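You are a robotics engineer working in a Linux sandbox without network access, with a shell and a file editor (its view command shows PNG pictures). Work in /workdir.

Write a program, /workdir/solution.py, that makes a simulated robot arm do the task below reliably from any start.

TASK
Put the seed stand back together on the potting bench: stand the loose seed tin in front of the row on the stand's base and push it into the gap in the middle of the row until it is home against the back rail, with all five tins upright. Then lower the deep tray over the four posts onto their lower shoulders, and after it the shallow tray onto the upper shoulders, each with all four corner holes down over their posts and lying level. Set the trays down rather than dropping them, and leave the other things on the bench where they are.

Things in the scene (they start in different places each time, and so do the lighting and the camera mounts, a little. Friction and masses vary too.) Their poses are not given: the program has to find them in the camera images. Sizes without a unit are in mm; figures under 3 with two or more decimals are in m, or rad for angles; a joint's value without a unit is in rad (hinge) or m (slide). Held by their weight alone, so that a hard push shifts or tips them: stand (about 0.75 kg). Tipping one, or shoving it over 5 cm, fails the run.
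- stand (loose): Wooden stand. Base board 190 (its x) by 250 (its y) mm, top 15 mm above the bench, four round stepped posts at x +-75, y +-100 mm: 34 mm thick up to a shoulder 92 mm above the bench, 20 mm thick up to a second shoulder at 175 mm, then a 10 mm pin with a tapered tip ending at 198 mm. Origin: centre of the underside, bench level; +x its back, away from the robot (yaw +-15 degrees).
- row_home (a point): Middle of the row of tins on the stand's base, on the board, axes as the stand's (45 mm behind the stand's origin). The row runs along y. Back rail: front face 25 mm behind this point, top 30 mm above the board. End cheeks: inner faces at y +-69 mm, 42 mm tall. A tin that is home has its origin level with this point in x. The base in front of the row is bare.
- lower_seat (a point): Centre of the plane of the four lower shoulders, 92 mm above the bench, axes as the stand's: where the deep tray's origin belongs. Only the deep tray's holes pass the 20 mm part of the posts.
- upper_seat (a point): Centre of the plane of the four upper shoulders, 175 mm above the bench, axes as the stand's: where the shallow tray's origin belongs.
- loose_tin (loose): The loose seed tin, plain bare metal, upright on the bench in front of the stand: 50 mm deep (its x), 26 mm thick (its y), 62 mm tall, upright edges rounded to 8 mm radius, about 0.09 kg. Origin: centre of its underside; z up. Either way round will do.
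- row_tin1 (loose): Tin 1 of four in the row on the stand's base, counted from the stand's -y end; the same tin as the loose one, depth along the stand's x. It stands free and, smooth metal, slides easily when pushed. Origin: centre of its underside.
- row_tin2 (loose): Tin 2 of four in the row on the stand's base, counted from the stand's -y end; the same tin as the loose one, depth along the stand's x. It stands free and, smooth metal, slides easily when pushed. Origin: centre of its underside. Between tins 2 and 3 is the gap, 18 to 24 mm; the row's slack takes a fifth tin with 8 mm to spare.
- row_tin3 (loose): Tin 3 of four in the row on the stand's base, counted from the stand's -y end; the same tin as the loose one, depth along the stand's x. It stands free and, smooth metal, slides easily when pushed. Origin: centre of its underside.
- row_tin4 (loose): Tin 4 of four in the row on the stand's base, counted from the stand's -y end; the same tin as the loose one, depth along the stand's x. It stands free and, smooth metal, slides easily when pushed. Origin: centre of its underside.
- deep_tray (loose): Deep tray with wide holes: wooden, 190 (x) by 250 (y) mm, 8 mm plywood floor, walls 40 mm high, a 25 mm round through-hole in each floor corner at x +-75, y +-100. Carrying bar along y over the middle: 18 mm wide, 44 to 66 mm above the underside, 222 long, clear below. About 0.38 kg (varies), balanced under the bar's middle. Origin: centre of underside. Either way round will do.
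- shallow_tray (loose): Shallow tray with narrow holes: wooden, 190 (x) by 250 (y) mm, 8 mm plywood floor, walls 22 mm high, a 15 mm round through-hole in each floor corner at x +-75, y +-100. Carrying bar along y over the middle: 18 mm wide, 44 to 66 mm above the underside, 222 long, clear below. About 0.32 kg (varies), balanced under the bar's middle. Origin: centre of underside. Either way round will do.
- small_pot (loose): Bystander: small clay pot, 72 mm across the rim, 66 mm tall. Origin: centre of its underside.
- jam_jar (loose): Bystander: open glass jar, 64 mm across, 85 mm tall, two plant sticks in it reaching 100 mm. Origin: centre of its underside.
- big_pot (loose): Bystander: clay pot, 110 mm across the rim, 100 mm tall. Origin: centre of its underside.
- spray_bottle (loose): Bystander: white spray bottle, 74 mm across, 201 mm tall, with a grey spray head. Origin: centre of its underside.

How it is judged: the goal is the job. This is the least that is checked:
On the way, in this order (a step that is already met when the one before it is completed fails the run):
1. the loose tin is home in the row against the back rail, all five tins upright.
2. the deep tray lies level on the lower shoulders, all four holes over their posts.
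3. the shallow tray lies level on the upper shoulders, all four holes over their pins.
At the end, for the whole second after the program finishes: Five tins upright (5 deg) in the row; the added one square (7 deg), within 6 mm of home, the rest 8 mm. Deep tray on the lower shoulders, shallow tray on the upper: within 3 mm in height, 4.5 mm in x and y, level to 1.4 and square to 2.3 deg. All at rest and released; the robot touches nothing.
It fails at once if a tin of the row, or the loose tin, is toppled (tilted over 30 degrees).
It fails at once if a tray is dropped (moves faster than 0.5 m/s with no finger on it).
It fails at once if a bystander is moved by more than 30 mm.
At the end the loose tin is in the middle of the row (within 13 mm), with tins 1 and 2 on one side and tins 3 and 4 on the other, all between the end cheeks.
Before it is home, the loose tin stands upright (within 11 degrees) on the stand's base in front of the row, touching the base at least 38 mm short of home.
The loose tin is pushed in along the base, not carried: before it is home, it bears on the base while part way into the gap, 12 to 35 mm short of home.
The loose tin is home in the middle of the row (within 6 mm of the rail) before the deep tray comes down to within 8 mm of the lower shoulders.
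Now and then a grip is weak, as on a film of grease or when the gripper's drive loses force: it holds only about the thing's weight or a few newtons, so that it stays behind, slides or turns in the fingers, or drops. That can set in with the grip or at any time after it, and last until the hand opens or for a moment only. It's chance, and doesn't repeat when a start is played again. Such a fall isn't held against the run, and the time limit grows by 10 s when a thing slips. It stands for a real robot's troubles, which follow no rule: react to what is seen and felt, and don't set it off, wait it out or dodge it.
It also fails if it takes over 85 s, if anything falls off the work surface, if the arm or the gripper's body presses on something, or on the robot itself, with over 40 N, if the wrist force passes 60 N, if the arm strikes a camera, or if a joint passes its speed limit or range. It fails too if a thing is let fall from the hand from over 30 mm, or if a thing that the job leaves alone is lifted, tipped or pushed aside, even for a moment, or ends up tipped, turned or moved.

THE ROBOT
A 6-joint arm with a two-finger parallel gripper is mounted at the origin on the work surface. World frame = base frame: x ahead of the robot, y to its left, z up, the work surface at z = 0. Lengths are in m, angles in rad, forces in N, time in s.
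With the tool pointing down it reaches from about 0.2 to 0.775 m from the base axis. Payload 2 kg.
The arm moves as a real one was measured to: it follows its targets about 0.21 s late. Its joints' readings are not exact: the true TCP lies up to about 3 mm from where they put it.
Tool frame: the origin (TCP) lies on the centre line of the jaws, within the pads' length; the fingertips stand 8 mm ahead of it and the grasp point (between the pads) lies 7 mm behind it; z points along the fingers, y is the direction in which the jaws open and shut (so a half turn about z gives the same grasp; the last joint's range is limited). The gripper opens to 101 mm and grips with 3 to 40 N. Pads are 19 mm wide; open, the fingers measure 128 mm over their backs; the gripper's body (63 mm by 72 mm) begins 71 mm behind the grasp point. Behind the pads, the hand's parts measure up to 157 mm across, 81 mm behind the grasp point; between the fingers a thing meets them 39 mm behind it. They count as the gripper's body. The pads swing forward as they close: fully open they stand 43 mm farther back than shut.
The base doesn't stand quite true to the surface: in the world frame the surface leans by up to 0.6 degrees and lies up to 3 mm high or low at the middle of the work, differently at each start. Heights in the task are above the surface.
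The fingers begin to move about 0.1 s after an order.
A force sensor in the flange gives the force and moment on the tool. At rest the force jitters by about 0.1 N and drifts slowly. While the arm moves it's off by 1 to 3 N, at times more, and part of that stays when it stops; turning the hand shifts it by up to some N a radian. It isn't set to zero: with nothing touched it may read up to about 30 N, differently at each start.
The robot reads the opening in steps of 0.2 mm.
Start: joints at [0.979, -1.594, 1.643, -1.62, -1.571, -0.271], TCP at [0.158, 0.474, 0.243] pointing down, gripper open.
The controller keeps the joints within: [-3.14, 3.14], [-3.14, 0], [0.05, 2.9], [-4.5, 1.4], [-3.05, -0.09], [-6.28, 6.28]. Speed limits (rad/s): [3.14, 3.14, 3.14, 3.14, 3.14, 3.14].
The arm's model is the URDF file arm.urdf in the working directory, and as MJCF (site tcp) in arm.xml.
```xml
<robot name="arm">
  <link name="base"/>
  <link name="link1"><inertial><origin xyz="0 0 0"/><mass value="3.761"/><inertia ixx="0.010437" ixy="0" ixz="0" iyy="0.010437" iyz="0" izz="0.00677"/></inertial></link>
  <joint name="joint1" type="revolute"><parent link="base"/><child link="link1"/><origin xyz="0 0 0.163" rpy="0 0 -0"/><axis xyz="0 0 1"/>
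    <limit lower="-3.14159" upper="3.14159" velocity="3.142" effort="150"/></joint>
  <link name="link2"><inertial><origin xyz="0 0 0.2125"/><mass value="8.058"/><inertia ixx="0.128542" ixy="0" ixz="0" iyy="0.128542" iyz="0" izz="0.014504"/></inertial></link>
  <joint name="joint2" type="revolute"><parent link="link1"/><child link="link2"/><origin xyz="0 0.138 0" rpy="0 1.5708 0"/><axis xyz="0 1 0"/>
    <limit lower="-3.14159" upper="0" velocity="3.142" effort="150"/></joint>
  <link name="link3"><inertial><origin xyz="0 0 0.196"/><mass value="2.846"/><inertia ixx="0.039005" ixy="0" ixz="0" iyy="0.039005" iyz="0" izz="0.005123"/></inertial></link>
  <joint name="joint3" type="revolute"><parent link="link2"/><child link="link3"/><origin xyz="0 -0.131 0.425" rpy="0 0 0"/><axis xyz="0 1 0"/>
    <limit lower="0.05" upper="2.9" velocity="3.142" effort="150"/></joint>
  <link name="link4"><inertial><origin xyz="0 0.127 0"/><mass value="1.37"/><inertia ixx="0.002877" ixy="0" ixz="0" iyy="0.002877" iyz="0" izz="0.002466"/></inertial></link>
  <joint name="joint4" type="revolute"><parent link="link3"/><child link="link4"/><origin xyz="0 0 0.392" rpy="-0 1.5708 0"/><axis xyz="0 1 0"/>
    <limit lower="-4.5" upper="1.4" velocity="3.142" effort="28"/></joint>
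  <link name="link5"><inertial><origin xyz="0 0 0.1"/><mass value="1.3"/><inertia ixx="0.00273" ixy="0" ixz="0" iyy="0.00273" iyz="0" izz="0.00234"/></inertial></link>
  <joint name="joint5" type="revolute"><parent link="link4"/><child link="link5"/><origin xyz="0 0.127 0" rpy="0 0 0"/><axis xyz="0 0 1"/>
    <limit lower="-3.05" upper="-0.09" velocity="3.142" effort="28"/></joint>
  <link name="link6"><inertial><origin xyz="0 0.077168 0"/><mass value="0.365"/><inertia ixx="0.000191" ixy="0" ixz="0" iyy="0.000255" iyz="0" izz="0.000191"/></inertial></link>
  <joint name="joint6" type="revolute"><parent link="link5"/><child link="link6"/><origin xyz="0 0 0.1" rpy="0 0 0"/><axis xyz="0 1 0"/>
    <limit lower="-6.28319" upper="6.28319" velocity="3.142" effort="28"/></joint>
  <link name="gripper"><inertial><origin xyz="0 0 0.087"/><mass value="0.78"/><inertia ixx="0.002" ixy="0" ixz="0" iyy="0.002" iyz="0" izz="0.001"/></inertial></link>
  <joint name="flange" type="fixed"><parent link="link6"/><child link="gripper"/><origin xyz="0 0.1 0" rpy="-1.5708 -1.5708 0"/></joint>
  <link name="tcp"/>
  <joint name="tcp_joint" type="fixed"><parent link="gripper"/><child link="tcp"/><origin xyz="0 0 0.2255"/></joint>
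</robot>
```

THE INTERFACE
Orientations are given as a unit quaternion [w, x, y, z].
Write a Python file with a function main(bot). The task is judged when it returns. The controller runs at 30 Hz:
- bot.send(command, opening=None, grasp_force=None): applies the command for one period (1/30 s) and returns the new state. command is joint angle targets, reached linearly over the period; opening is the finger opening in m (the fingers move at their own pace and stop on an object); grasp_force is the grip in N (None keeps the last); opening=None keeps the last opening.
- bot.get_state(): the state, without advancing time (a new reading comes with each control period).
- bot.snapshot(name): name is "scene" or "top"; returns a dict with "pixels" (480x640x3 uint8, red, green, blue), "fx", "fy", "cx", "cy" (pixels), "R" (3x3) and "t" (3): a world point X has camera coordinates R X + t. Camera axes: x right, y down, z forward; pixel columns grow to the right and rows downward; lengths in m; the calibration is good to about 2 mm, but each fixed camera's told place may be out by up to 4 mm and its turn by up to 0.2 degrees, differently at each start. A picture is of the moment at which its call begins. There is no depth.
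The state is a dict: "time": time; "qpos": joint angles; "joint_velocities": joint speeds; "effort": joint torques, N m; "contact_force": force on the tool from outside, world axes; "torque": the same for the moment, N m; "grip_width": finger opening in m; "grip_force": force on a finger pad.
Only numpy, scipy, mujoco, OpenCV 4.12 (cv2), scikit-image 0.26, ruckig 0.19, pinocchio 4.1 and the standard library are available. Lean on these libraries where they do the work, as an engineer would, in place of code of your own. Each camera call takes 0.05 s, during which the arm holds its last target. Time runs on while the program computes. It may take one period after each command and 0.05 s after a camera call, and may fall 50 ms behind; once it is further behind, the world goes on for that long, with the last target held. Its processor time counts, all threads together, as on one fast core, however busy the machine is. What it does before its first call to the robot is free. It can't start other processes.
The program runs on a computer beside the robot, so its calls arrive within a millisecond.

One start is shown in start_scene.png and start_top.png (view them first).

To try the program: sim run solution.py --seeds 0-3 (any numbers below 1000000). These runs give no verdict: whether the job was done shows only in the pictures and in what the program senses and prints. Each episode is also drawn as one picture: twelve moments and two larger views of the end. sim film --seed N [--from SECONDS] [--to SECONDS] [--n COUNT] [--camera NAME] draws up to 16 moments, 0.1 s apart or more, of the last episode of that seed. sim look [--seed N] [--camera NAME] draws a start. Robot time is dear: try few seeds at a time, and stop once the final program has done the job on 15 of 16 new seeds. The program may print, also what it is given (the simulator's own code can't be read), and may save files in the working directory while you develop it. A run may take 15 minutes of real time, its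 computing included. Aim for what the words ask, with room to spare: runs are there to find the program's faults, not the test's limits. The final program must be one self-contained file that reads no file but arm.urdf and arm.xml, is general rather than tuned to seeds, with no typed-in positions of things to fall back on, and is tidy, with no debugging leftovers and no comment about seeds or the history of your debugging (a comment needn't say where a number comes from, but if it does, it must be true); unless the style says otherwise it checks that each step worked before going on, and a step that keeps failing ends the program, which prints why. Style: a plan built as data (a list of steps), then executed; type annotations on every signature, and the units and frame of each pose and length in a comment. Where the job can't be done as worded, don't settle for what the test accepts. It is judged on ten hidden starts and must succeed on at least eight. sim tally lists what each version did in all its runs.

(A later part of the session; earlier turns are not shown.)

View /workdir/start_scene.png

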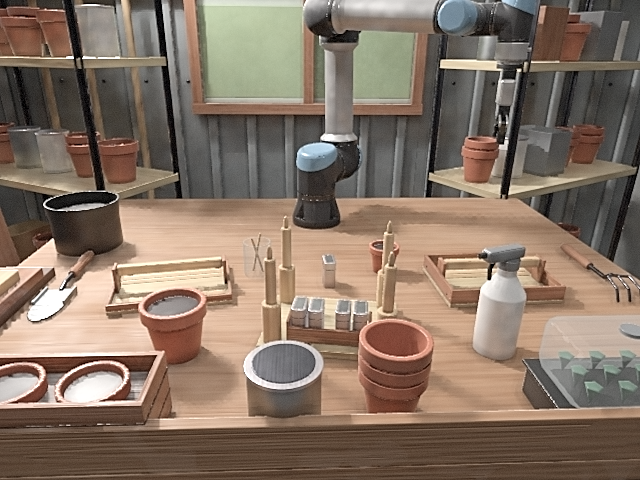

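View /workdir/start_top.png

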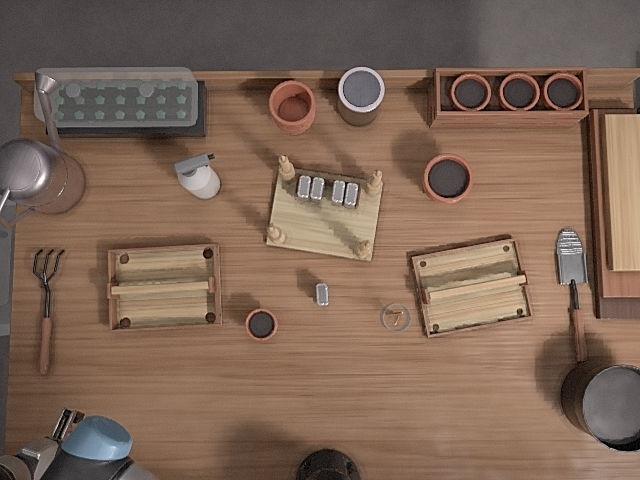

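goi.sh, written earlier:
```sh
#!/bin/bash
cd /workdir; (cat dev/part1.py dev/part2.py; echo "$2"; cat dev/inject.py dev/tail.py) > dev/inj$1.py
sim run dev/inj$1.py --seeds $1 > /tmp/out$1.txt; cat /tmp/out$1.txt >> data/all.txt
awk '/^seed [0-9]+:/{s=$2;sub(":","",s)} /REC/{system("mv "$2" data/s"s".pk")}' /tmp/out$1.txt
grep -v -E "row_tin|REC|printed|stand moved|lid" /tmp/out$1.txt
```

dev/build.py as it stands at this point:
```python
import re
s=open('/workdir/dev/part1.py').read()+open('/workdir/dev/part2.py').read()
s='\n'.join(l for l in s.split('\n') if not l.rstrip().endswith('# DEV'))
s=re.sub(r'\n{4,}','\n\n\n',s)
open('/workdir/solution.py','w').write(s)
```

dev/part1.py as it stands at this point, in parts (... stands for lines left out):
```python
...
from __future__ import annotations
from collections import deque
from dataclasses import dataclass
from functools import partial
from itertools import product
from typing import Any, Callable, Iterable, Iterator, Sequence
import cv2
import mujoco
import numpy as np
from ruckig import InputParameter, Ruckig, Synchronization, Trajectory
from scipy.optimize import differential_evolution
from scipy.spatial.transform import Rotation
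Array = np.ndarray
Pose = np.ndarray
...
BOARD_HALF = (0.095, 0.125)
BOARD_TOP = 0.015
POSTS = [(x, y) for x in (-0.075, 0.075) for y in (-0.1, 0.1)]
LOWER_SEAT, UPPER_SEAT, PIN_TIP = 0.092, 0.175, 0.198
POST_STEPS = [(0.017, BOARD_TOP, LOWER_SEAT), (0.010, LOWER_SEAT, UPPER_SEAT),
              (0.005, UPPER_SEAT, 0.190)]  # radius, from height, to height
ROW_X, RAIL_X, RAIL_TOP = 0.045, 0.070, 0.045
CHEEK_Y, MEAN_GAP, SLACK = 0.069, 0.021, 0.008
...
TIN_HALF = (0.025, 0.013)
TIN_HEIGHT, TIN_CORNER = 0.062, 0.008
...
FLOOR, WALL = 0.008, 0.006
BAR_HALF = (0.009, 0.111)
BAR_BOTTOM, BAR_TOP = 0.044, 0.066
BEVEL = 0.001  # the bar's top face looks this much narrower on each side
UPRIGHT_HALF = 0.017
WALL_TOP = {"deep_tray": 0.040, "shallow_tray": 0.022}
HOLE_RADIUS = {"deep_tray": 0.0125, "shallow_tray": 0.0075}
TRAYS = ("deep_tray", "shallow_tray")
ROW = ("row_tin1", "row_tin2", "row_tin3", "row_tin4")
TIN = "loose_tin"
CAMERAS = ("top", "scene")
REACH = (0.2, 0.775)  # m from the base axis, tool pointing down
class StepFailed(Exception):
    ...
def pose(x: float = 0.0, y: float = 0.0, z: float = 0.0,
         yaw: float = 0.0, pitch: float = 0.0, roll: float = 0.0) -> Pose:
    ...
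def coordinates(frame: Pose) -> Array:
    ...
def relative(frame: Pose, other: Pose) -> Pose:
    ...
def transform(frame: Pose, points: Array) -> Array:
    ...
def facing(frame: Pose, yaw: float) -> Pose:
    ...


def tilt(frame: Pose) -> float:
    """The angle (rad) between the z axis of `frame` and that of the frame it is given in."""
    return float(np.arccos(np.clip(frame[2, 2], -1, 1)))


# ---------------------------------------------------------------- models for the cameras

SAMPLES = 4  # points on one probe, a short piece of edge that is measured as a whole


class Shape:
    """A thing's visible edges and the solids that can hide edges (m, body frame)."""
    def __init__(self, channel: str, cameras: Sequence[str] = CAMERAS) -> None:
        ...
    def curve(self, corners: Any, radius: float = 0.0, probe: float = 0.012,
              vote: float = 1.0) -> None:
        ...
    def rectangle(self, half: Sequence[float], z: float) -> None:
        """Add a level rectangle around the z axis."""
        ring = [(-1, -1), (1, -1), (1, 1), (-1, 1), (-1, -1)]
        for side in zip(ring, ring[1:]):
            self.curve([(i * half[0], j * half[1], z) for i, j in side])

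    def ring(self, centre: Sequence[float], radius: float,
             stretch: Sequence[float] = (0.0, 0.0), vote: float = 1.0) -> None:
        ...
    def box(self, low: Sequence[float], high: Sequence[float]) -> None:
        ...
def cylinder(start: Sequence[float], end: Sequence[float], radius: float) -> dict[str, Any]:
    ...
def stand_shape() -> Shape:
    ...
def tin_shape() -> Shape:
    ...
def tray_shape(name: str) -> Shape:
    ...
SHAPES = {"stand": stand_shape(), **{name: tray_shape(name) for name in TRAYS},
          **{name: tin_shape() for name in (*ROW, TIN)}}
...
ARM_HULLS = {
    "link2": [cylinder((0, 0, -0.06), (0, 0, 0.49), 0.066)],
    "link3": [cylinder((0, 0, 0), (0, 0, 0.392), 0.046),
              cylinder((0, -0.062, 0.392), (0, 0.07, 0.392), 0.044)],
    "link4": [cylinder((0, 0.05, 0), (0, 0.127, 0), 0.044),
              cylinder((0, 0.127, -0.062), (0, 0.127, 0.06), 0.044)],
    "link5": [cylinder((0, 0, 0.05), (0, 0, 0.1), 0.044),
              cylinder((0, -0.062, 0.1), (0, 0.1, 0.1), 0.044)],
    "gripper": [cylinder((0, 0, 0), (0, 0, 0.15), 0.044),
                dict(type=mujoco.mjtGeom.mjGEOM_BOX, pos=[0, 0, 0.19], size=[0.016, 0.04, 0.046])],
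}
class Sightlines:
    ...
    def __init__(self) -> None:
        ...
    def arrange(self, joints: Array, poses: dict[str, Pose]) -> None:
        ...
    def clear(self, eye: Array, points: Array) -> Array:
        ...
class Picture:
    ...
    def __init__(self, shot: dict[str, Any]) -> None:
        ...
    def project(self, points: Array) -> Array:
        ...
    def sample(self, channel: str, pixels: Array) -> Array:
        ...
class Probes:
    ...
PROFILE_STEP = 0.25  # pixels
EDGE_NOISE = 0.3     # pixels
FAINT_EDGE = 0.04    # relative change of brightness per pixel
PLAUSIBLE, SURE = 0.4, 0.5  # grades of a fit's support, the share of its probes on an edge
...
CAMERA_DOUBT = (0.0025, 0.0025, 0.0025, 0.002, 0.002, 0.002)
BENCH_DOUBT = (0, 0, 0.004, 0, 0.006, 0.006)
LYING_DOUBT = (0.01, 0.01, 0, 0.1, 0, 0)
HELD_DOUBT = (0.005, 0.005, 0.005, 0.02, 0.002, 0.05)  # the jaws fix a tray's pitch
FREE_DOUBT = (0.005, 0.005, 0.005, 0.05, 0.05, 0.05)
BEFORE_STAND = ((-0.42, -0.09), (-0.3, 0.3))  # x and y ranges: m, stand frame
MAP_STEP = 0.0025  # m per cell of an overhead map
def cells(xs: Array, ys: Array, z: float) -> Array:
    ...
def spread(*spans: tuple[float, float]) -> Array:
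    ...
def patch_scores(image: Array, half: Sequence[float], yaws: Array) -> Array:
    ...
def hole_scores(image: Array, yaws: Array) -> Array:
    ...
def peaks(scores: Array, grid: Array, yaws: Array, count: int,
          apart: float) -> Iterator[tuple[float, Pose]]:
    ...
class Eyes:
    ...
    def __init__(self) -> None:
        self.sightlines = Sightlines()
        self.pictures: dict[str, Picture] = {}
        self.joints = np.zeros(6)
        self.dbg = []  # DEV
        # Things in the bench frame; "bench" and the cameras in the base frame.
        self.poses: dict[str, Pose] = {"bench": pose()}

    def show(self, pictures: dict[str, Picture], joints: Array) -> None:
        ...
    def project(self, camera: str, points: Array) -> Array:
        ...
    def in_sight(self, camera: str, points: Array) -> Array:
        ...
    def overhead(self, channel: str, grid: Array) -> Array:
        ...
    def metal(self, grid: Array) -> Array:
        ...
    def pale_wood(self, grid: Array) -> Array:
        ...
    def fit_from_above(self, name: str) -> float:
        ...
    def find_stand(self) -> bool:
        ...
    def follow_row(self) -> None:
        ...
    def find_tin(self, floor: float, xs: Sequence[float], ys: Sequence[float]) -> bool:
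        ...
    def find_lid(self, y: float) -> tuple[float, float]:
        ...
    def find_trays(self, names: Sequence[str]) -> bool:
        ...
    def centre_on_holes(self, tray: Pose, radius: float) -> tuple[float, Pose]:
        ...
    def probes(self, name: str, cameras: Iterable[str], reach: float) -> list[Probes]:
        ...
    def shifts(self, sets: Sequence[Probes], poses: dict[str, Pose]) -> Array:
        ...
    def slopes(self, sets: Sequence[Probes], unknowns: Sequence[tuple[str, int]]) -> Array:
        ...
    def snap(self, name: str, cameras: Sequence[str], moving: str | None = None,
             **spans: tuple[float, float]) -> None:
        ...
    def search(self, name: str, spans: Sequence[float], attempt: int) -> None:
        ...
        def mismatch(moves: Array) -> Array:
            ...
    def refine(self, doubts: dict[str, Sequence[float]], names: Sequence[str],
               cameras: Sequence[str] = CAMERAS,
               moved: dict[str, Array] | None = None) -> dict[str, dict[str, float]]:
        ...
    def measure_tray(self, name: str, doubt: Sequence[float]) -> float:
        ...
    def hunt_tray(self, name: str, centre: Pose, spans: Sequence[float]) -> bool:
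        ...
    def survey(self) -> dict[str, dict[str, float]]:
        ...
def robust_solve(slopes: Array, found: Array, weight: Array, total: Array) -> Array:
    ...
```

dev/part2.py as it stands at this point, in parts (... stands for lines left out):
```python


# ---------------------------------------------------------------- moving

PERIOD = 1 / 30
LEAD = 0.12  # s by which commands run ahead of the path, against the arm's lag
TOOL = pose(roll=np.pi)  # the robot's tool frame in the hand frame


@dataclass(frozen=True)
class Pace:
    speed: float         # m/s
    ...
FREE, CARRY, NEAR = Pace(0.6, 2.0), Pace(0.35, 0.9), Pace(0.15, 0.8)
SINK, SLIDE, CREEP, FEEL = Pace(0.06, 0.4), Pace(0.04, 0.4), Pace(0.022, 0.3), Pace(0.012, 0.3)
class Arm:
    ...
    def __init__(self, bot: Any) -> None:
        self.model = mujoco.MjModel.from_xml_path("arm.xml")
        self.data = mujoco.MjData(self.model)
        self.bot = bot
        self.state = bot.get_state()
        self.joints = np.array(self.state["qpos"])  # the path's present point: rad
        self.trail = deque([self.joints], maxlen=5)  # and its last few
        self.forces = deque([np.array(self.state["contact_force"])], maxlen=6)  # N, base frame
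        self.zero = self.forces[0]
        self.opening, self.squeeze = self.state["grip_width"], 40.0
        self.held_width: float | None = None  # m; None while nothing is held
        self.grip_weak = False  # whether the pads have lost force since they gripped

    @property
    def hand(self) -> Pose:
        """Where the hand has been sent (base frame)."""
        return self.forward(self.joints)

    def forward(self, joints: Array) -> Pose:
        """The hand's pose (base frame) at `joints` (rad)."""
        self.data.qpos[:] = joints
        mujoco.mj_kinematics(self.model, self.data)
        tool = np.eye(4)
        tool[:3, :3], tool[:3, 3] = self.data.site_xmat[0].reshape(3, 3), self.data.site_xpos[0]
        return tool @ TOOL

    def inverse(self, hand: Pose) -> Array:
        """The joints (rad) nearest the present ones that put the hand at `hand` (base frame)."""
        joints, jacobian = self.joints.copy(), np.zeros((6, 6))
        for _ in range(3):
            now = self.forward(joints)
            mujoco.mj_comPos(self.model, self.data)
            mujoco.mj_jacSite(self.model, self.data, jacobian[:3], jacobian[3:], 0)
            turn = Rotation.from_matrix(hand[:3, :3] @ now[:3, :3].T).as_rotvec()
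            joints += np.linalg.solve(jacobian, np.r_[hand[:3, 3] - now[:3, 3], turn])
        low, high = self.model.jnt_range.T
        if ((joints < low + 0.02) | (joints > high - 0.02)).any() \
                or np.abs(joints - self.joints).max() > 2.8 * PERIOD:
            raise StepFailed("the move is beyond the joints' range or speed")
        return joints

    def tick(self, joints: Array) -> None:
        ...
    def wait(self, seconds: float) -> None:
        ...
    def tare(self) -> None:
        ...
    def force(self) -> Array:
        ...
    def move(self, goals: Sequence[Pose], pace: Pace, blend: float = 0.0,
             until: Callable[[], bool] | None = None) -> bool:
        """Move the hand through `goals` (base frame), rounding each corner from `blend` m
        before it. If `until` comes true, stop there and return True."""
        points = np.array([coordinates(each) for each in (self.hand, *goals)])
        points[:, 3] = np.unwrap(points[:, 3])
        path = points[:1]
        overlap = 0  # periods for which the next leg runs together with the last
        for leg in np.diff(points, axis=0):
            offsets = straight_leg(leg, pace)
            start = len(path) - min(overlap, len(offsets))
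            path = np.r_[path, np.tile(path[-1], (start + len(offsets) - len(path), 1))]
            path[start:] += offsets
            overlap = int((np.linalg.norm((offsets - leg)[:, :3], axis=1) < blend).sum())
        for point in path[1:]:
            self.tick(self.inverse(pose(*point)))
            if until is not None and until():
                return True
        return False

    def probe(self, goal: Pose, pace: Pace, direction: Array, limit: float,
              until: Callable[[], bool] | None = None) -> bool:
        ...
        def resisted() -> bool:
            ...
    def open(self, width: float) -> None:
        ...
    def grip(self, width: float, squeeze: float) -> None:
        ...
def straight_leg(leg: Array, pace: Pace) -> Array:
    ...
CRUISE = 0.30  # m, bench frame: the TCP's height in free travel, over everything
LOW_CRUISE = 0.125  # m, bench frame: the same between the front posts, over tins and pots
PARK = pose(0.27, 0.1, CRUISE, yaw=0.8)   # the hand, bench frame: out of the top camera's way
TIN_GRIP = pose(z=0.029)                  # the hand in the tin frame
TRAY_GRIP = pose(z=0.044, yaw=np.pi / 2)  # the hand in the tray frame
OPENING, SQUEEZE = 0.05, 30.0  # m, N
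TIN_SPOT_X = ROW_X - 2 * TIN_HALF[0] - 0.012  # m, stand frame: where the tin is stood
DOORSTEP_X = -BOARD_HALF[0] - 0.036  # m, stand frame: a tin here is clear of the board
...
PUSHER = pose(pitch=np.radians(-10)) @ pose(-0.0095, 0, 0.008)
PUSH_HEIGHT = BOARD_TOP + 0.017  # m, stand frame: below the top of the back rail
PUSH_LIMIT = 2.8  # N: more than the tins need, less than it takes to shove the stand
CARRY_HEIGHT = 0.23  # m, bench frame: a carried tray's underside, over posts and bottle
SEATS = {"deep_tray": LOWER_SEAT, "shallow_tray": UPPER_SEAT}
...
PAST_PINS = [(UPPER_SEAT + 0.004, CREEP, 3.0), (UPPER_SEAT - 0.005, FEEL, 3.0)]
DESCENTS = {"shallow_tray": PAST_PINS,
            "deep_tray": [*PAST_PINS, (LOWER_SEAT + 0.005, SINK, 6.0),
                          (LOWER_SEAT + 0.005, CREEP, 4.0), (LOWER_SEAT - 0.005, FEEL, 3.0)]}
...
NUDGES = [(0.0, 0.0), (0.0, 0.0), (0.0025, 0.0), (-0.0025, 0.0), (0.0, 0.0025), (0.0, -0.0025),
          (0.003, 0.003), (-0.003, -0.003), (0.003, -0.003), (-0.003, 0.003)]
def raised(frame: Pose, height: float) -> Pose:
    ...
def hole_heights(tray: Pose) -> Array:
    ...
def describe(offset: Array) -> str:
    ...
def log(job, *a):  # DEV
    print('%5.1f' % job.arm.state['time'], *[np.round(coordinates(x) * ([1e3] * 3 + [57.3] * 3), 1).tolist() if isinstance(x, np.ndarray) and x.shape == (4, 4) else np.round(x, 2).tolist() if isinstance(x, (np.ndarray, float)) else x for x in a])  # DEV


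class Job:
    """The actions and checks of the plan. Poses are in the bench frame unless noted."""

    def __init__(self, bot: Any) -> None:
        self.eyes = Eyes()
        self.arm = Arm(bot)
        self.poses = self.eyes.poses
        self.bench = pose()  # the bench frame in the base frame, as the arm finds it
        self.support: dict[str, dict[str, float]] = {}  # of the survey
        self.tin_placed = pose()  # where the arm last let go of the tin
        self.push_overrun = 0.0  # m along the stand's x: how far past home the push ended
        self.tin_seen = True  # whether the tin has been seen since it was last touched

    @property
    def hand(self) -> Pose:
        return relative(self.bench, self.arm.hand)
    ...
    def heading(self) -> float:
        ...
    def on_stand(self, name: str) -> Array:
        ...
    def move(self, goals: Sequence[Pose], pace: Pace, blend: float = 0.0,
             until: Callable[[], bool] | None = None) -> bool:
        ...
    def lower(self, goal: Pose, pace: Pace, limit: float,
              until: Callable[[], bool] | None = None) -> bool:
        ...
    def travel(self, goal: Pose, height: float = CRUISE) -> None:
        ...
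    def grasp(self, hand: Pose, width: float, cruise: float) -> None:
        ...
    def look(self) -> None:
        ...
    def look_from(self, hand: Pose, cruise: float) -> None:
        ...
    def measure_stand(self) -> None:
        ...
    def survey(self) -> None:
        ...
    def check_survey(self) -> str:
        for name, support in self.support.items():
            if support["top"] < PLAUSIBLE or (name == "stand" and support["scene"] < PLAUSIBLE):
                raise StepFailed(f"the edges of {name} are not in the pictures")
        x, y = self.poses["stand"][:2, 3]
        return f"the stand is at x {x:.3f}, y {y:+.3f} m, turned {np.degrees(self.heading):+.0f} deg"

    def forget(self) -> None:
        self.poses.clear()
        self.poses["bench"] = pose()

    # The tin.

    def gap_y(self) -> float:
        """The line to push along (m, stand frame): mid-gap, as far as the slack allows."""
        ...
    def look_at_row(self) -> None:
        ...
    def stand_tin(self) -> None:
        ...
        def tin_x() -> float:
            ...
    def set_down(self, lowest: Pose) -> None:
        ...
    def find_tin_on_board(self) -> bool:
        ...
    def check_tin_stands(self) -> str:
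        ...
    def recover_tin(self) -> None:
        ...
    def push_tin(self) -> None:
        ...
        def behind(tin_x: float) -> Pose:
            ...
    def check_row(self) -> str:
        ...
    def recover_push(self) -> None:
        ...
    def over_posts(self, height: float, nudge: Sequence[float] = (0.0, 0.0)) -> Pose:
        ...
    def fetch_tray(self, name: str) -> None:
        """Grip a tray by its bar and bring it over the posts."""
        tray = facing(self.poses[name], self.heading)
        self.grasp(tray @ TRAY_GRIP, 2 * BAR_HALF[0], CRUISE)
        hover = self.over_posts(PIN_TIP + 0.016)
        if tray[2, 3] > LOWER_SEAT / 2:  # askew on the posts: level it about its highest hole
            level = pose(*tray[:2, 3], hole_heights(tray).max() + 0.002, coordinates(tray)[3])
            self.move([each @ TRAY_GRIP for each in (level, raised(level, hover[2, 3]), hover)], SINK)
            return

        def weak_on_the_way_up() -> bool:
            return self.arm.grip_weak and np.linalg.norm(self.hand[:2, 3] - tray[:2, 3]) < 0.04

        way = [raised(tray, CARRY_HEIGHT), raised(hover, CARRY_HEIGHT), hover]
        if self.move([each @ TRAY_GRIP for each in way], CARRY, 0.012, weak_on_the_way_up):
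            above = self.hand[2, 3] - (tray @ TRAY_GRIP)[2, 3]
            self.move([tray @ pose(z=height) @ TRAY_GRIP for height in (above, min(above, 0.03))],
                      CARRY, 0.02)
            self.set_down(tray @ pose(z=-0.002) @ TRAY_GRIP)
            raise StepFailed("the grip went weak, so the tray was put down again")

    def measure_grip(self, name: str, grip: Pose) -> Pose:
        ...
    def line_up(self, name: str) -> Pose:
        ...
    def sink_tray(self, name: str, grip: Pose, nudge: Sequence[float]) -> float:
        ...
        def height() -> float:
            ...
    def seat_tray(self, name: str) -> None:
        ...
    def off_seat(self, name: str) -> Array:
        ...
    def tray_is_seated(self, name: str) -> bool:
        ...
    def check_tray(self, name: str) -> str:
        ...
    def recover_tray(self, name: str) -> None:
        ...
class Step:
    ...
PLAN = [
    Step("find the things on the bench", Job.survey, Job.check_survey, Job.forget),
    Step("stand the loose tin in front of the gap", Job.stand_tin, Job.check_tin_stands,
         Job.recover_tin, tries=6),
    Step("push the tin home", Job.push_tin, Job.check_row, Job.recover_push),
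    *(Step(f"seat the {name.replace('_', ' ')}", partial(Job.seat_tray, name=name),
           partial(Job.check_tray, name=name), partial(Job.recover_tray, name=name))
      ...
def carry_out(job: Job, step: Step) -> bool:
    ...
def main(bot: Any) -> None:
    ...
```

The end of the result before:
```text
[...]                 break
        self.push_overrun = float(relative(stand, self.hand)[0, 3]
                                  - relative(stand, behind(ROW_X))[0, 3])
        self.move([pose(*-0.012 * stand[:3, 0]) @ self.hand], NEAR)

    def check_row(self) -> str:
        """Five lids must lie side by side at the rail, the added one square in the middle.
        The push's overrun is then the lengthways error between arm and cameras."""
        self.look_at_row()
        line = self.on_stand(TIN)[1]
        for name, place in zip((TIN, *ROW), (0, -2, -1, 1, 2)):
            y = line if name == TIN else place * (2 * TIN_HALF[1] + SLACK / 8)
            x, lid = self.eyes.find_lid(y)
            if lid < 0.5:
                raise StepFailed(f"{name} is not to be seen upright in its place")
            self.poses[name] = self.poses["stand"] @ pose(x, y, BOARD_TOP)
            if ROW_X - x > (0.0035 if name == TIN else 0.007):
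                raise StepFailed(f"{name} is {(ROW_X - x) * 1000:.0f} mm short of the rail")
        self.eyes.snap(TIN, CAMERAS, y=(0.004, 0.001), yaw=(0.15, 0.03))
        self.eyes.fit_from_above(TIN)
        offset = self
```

```bash
cd /workdir; export OMP_NUM_THREADS=1 OPENBLAS_NUM_THREADS=1; python - <<'E'
s=open('dev/part1.py').read()
def rep(a,b):
    global s
    assert s.count(a)>=1,a
    s=s.replace(a,b)
i=s.index("def tilt(");j=s.index("# ---------------------------------------------------------------- models")
s=s[:i]+s[j:]
rep("self.joints = np.zeros(6)\n","self.joints = np.zeros(6)  # rad, when the pictures were taken\n")
rep('''        """Add a level rectangle around the z axis."""''','''        """Add a level rectangle with these half sizes (m) around the z axis, at height `z`."""''')
open('dev/part1.py','w').write(s)
s=open('dev/part2.py').read()
rep('''    def inverse(self, hand: Pose) -> Array:
        """The joints (rad) nearest the present ones that put the hand at `hand` (base frame)."""
        joints, jacobian = self.joints.copy(), np.zeros((6, 6))
        for _ in range(3):''','''    def inverse(self, hand: Pose, near: Array) -> Array:
        """The joints (rad), close to `near`, that put the hand at `hand` (base frame)."""
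        joints, jacobian = near.copy(), np.zeros((6, 6))
        for _ in range(2):''')
rep('''        if ((joints < low + 0.02) | (joints > high - 0.02)).any() \\
                or np.abs(joints - self.joints).max() > 2.8 * PERIOD:
            raise StepFailed("the move is beyond the joints' range or speed")
        return joints
''','''        if ((joints < low + 0.02) | (joints > high - 0.02)).any():
            raise StepFailed("the move is beyond the joints' range")
        return joints

    def joint_path(self, path: Array) -> Array:
        """The joints (rad), one row per period, that take the hand along `path` (rows as from
        coordinates(), base frame), slowed wherever a joint would run too fast."""
        rows = [self.joints]
        for point in path[1:]:
            rows.append(self.inverse(pose(*point), rows[-1]))
        periods = np.maximum(1, np.abs(np.diff(rows, axis=0)).max(1) / (JOINT_SPEED * PERIOD))
        reached = np.r_[0, np.cumsum(periods)]
        ticks = np.arange(1, np.ceil(reached[-1]) + 1)
        return np.stack([np.interp(ticks, reached, joint) for joint in np.transpose(rows)], 1)
''')
rep('''        for point in path[1:]:
            self.tick(self.inverse(pose(*point)))
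''','''        for joints in self.joint_path(path):
            self.tick(joints)
''')
rep("PERIOD = 1 / 30\n","PERIOD = 1 / 30  # s\nJOINT_SPEED = 2.2  # rad/s, well under the joints' limit\n")
rep('''        return f"the stand is at x {x:.3f}, y {y:+.3f} m, turned {np.degrees(self.heading):+.0f} deg"''','''        return f"stand at x {x:.3f}, y {y:+.3f} m, turned {np.degrees(self.heading):+.0f} deg"''')
rep('''            self.move([each @ TRAY_GRIP for each in (level, raised(level, hover[2, 3]), hover)], SINK)
''','''            way = [level, raised(level, max(level[2, 3], hover[2, 3])), hover]
            self.move([each @ TRAY_GRIP for each in way], SINK)
''')
rep('''    def hand(self) -> Pose:
        return relative(''','''    def hand(self) -> Pose:
        """Where the hand has been sent (bench frame)."""
        return relative(''')
rep("self.opening, self.squeeze = self.state[\"grip_width\"], 40.0\n","self.opening, self.squeeze = self.state[\"grip_width\"], 40.0  # m, N\n")
rep('''    def forget(self) -> None:
''','''    def forget(self) -> None:
        """Drop all a failed survey has noted."""
''')
open('dev/part2.py','w').write(s)
E
dev/goi.sh 21 "FAULTS=[('tray',lambda p:p[2]>.1,'weak'),('tray',lambda p:abs(p[1])<.1 and p[2]<.2,'weak'),('tray',lambda p:p[2]>.07 and abs(p[1])>.3,'drop')]; BIAS={}" & dev/goi.sh 19 "FAULTS=[('tray',lambda p:abs(p[1]-.0)<.055,'drop')]; BIAS={}" > /tmp/b.txt; wait; cat /tmp/b.txt
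```

```text
seed 21: ran (65.93 s, 1.67 s of it while the program computed)
  peaks (forces smoothed over 0.04 s; joint_speed as a share of its limit): {'wrist_N': 21.47, 'joint_speed': 0.71}
      0.0 bench [-0.0, -0.0, 3.9, -0.0, 0.3, -0.1] stand [652.8, 12.3, 0.0, -11.9, 0.0, 0.0] tin [433.4, 25.3, 0.0, -27.8, 0.0, 0.0]
      0.0 s  find the things on the bench: done; stand at x 0.653, y +0.012 m, turned -12 deg
      4.6 gripped 25.45 26.73
      8.2 tin set [-17.0, 0.3, 15.4, -0.0, 0.0, -0.0] [0.42, 0.35, 0.67]
      9.4 tin stands [-16.0, 5.4, 15.0, 0.9, 0.0, 0.0] gap 0.19 error 5.22
      9.4 s  stand the loose tin in front of the gap, try 1: the tin does not face the gap yet: off by +1.0, +5.2, +0.0 mm, turned +0.9 deg, tilted 0.0 deg
     12.1 gripped 25.45 27.07
     13.6 tin set [-17.0, 0.2, 16.0, 0.0, 0.0, 0.0] [-0.29, -0.63, 0.67]
     14.8 tin stands [-16.8, -0.0, 15.0, 0.4, 0.0, 0.0] gap 0.23 error -0.24
     14.8 s  stand the loose tin in front of the gap: done; off by +0.2, -0.2, +0.0 mm, turned +0.4 deg, tilted 0.0 deg
     19.2 pushed Pace(speed=0.012, acceleration=0.3) [-0.2, 0.0, 0.0, -0.0, 0.0, -0.0] [-3.98, 0.52, 1.05]
     20.9 loose_tin 44.25 0.86
     20.9 home [44.6, 1.7, 15.0, 0.3, 0.0, 0.0]
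     20.9 s  push the tin home: done; off by -0.4, +1.7, +0.0 mm, turned +0.3 deg, tilted 0.0 deg
     25.5 gripped 17.27 27.83
       INJECT tray weak 25.92 [ 0.455 -0.377  0.109]
       weak at 25.95 3.6261284351348877
     28.9 s  seat the deep tray, try 1: the grip went weak, so the tray was put down again
     31.0 found [456.3, -371.6, 0.0, 4.6, 0.0, 0.0]
     34.9 gripped 17.27 27.93
     37.9 deep_tray [-0.7, -1.1, 215.7, 0.2, 0.2, -0.3] 0.66
       INJECT tray weak 41.58 [0.654 0.009 0.199]
       weak at 41.6167 3.7008364498615265
     45.0 lowered (0.0, 0.0) 94.25 [-1.74, -0.21, 4.5]
     47.0 deep_tray [0.1, -0.0, 92.5, 0.1, -0.1, -0.0] 0.65
     47.0 s  seat the deep tray: done; off by +0.1, -0.0, +0.5 mm, turned +0.1 deg, tilted 0.1 deg
     50.4 gripped 17.27 28.26
       INJECT tray drop 50.68 [0.442 0.358 0.071]
       weak at 50.8167 0.0
     51.2 s  seat the shallow tray, try 1: it slipped out of the fingers
     53.4 found [439.8, 363.4, 0.0, -13.4, 0.0, 0.0]
     56.9 gripped 17.27 28.26
     59.9 shallow_tray [-1.0, -0.3, 214.0, 0.1, 0.3, 0.2] 0.75
     62.6 lowered (0.0, 0.0) 176.25 [-0.04, 0.16, 4.24]
     64.4 shallow_tray [-0.2, -0.1, 175.3, 0.2, -0.1, 0.2] 0.7
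     64.4 s  seat the shallow tray: done; off by -0.2, -0.1, +0.3 mm, turned +0.2 deg, tilted 0.2 deg
    The seed stand is back together.
seed 21 drawn, picture: /workdir/pics/film_27_21.png
1 run
seed 19: ran (56.03 s, 1.83 s of it while the program computed)
  peaks (forces smoothed over 0.04 s; joint_speed as a share of its limit): {'wrist_N': 22.81, 'joint_speed': 0.61}
      0.0 bench [0.0, 0.0, -2.8, -0.0, -0.2, 0.3] stand [637.2, 40.8, 0.0, -12.5, 0.0, 0.0] tin [426.0, -55.3, 0.0, -2.3, 0.0, 0.0]
      0.0 s  find the things on the bench: done; stand at x 0.637, y +0.041 m, turned -12 deg
      4.2 gripped 25.45 27.26
      7.9 tin set [-17.0, 0.7, 16.8, 0.0, -0.0, -0.0] [0.09, -0.94, 0.79]
      9.1 tin stands [-18.5, 4.4, 15.0, 1.3, 0.0, 0.0] gap 0.71 error 3.75
      9.1 s  stand the loose tin in front of the gap, try 1: the tin does not face the gap yet: off by -1.5, +3.7, +0.0 mm, turned +1.3 deg, tilted 0.0 deg
     11.8 gripped 25.45 27.85
     13.3 tin set [-17.0, 0.7, 16.0, 0.0, 0.0, 0.0] [-0.21, 0.3, 1.57]
     14.5 tin stands [-16.6, 0.6, 15.0, 0.7, 0.0, 0.0] gap 0.73 error -0.09
     14.5 s  stand the loose tin in front of the gap: done; off by +0.4, -0.1, +0.0 mm, turned +0.7 deg, tilted 0.0 deg
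     19.1 pushed Pace(speed=0.012, acceleration=0.3) [1.0, 0.0, -0.2, -0.0, 0.0, 0.0] [-4.73, 0.77, 2.3]
     20.8 loose_tin 43.25 0.91
     20.8 home [44.2, 2.2, 15.0, 1.0, 0.0, 0.0]
     20.8 s  push the tin home: done; off by -0.8, +2.2, +0.0 mm, turned +1.0 deg, tilted 0.0 deg
     25.5 gripped 17.27 27.96
       INJECT tray drop 27.66 [0.631 0.05  0.274]
       weak at 27.7917 0.0
     28.2 s  seat the deep tray, try 1: it slipped out of the fingers
       hunt 0.7141606280193236 [ 3.400e+00 -3.700e+00  1.746e+02 -1.000e+00 -2.000e-01  1.000e-01]
     34.0 gripped 17.27 27.65
     35.9 deep_tray [-0.5, -0.3, 213.3, 0.4, 0.3, -0.0] 0.71
     41.4 lowered (0.0, 0.0) 92.65 [-0.48, 0.34, 6.05]
     43.3 deep_tray [-0.3, 0.0, 91.5, -0.2, -0.3, -0.0] 0.62
     43.3 s  seat the deep tray: done; off by -0.3, +0.0, -0.5 mm, turned -0.2 deg, tilted 0.3 deg
     46.9 gripped 17.27 27.94
     49.9 shallow_tray [-0.3, -1.0, 212.9, 0.3, 0.4, -0.1] 0.73
     52.7 lowered (0.0, 0.0) 175.45 [0.19, 0.12, 5.42]
     54.5 shallow_tray [-0.4, -0.5, 175.3, 0.1, 0.3, 0.0] 0.7
     54.5 s  seat the shallow tray: done; off by -0.4, -0.5, +0.3 mm, turned +0.1 deg, tilted 0.3 deg
    The seed stand is back together.
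seed 19 drawn, picture: /workdir/pics/film_26_19.png
1 run
```

```bash
cd /workdir; python dev/build.py; awk 'length>100{print "long", FNR}' solution.py; grep -n -i -E "DEV\b|seed[^ ]|dbg|log\(self" solution.py; python - <<'E'
import ast
t=ast.parse(open('/workdir/solution.py').read())
for n in ast.walk(t):
    if isinstance(n,ast.FunctionDef):
        a=[x for x in n.args.args+n.args.kwonlyargs+[n.args.vararg,n.args.kwarg] if x and x.arg!='self' and x.annotation is None]
        if a or n.returns is None: print('unannotated',n.name)
names=[n.id for n in ast.walk(t) if isinstance(n,ast.Name) and isinstance(n.ctx,ast.Load)]+[n.attr for n in ast.walk(t) if isinstance(n,ast.Attribute)]
for n in ast.walk(t):
    k=n.id if isinstance(n,ast.Name) and isinstance(n.ctx,ast.Store) else n.name if isinstance(n,ast.FunctionDef) else None
    if k and k not in names and k not in('_','main','__init__'): print('unused',k)
E
sim run solution.py --seeds 1000-1007 | tee data/final1.txt | cut -c1-170
```

```text
572:            image = cv2.GaussianBlur(np.log(self.pictures[each.camera].channels["luma"]), (0, 0), 1)
seed 1000: ran (47.93 s, 1.07 s of it while the program computed)
  peaks (forces smoothed over 0.04 s; joint_speed as a share of its limit): {'wrist_N': 26.15, 'joint_speed': 0.66}
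  printed:
      0.0 s  find the things on the bench: done; stand at x 0.640, y +0.009 m, turned -9 deg
      9.1 s  stand the loose tin in front of the gap, try 1: the tin does not face the gap yet: off by -0.7, +1.5, +0.0 mm, turned +1.8 deg, tilted 0.0 deg
     14.6 s  stand the loose tin in front of the gap: done; off by -0.2, -0.0, +0.0 mm, turned +2.2 deg, tilted 0.0 deg
     20.9 s  push the tin home: done; off by -0.2, +2.9, +0.0 mm, turned +1.2 deg, tilted 0.0 deg
     35.7 s  seat the deep tray: done; off by -1.5, -0.1, -0.2 mm, turned +0.1 deg, tilted 0.2 deg
     46.5 s  seat the shallow tray: done; off by -0.4, +0.0, -0.1 mm, turned +0.1 deg, tilted 0.2 deg
    The seed stand is back together.
seed 1001: ran (42.46 s, 0.79 s of it while the program computed)
  peaks (forces smoothed over 0.04 s; joint_speed as a share of its limit): {'wrist_N': 25.19, 'joint_speed': 0.47}
  printed:
      0.0 s  find the things on the bench: done; stand at x 0.643, y -0.044 m, turned +10 deg
      9.6 s  stand the loose tin in front of the gap: done; off by +0.8, +1.4, +0.0 mm, turned +0.3 deg, tilted 0.0 deg
     15.8 s  push the tin home: done; off by -0.3, +1.5, +0.0 mm, turned -0.1 deg, tilted 0.0 deg
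     30.4 s  seat the deep tray: done; off by +0.2, +0.4, +0.2 mm, turned +0.1 deg, tilted 0.1 deg
     41.1 s  seat the shallow tray: done; off by -0.1, -0.2, +0.7 mm, turned +0.2 deg, tilted 0.2 deg
    The seed stand is back together.
seed 1002: ran (59.32 s, 1.28 s of it while the program computed)
  peaks (forces smoothed over 0.04 s; joint_speed as a share of its limit): {'wrist_N': 29.09, 'joint_speed': 0.71}
  printed:
      0.0 s  find the things on the bench: done; stand at x 0.634, y -0.014 m, turned -3 deg
      8.1 s  stand the loose tin in front of the gap, try 1: the grip went weak, so the tin was put down again
     17.7 s  stand the loose tin in front of the gap: done; off by -0.6, -0.1, +0.0 mm, turned +1.5 deg, tilted 0.0 deg
     24.0 s  push the tin home: done; off by -0.5, +1.9, +0.0 mm, turned -0.9 deg, tilted 0.0 deg
     30.4 s  seat the deep tray, try 1: the grip went weak, so the tray was put down again
     46.9 s  seat the deep tray: done; off by +0.5, +0.1, -0.1 mm, turned +0.1 deg, tilted 0.4 deg
     57.9 s  seat the shallow tray: done; off by +0.0, -0.3, +0.4 mm, turned +0.2 deg, tilted 0.1 deg
    The seed stand is back together.
seed 1003: ran (62.27 s, 1.63 s of it while the program computed)
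  peaks (forces smoothed over 0.04 s; joint_speed as a share of its limit): {'wrist_N': 21.19, 'joint_speed': 0.66}
  printed:
      0.0 s  find the things on the bench: done; stand at x 0.627, y -0.021 m, turned +4 deg
      8.8 s  stand the loose tin in front of the gap, try 1: the tin does not face the gap yet: off by -0.0, +2.7, +0.0 mm, turned -0.6 deg, tilted 0.0 deg
     14.2 s  stand the loose tin in front of the gap: done; off by +0.0, -0.1, +0.0 mm, turned -0.9 deg, tilted 0.0 deg
     20.5 s  push the tin home: done; off by -0.7, +2.2, +0.0 mm, turned +0.7 deg, tilted 0.0 deg
     26.1 s  seat the deep tray, try 1: the grip went weak, so the tray was put down again
     33.5 s  seat the deep tray, try 2: the grip went weak, so the tray was put down again
     49.7 s  seat the deep tray: done; off by -0.2, +0.1, +0.4 mm, turned +0.3 deg, tilted 0.2 deg
     60.9 s  seat the shallow tray: done; off by -0.2, -0.7, +0.3 mm, turned +0.3 deg, tilted 0.2 deg
    The seed stand is back together.
seed 1004: ran (42.72 s, 0.92 s of it while the program computed)
  peaks (forces smoothed over 0.04 s; joint_speed as a share of its limit): {'wrist_N': 23.21, 'joint_speed': 0.55}
  printed:
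      0.0 s  find the things on the bench: done; stand at x 0.619, y -0.036 m, turned -3 deg
      9.1 s  stand the loose tin in front of the gap: done; off by -0.5, -0.9, +0.0 mm, turned -0.5 deg, tilted 0.0 deg
     15.5 s  push the tin home: done; off by -0.3, +0.5, +0.0 mm, turned +1.2 deg, tilted 0.0 deg
     30.4 s  seat the deep tray: done; off by +0.8, -0.0, +0.3 mm, turned +0.1 deg, tilted 0.4 deg
     41.2 s  seat the shallow tray: done; off by +0.1, -0.2, +0.8 mm, turned +0.1 deg, tilted 0.3 deg
    The seed stand is back together.
seed 1005: ran (14.33 s, 1.37 s of it while the program computed)
  peaks (forces smoothed over 0.04 s; joint_speed as a share of its limit): {'wrist_N': 24.93, 'joint_speed': 0.64}
  printed:
      0.0 s  find the things on the bench: done; stand at x 0.621, y +0.035 m, turned +4 deg
      9.0 s  stand the loose tin in front of the gap, try 1: the tin does not stand on the board
     10.9 s  stand the loose tin in front of the gap, try 2: the tin is nowhere to be seen standing upright
     11.4 s  stand the loose tin in front of the gap, try 3: the tin is nowhere to be seen standing upright
     11.9 s  stand the loose tin in front of the gap, try 4: the tin is nowhere to be seen standing upright
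     12.3 s  stand the loose tin in front of the gap, try 5: the tin is nowhere to be seen standing upright
     12.8 s  stand the loose tin in front of the gap, try 6: the tin is nowhere to be seen standing upright
    Giving up: could not stand the loose tin in front of the gap.
seed 1006: ran (60.53 s, 1.52 s of it while the program computed)
  peaks (forces smoothed over 0.04 s; joint_speed as a share of its limit): {'wrist_N': 24.33, 'joint_speed': 0.55}
  printed:
      0.0 s  find the things on the bench: done; stand at x 0.632, y +0.010 m, turned -8 deg
      9.0 s  stand the loose tin in front of the gap, try 1: the tin does not face the gap yet: off by -0.9, +2.2, +0.0 mm, turned +2.5 deg, tilted 0.0 deg
     14.4 s  stand the loose tin in front of the gap: done; off by -0.2, +0.0, +0.0 mm, turned +2.0 deg, tilted 0.0 deg
     20.7 s  push the tin home: done; off by -0.4, +1.4, +0.0 mm, turned +2.9 deg, tilted 0.0 deg
     26.5 s  seat the deep tray, try 1: the grip went weak, so the tray was put down again
     32.1 s  seat the deep tray, try 2: it slipped out of the fingers
     48.1 s  seat the deep tray: done; off by -0.2, -0.4, +0.3 mm, turned +0.0 deg, tilted 0.2 deg
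     59.1 s  seat the shallow tray: done; off by +0.1, +0.2, +0.4 mm, turned +0.0 deg, tilted 0.2 deg
    The seed stand is back together.
seed 1007: ran (42.33 s, 0.77 s of it while the program computed)
  peaks (forces smoothed over 0.04 s; joint_speed as a share of its limit): {'wrist_N': 26.6, 'joint_speed': 0.71}
  printed:
      0.0 s  find the things on the bench: done; stand at x 0.620, y +0.026 m, turned -9 deg
      8.8 s  stand the loose tin in front of the gap: done; off by -0.3, -1.2, +0.0 mm, turned +1.7 deg, tilted 0.0 deg
     15.2 s  push the tin home: done; off by -0.1, -0.1, +0.0 mm, turned +3.7 deg, tilted 0.0 deg
     30.1 s  seat the deep tray: done; off by -0.7, -0.2, -0.1 mm, turned -0.1 deg, tilted 0.3 deg
     40.9 s  seat the shallow tray: done; off by -0.5, -0.8, +0.4 mm, turned +0.1 deg, tilted 0.1 deg
    The seed stand is back together.
seed 1000 drawn, picture: /workdir/pics/film_35_1000.png
seed 1001 drawn, picture: /workdir/pics/film_35_1001.png
seed 1002 drawn, picture: /workdir/pics/film_35_1002.png
seed 1003 drawn, picture: /workdir/pics/film_35_1003.png
seed 1004 drawn, picture: /workdir/pics/film_35_1004.png
seed 1005 drawn, picture: /workdir/pics/film_35_1005.png
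seed 1006 drawn, picture: /workdir/pics/film_35_1006.png
seed 1007 drawn, picture: /workdir/pics/film_35_1007.png
8 run
```

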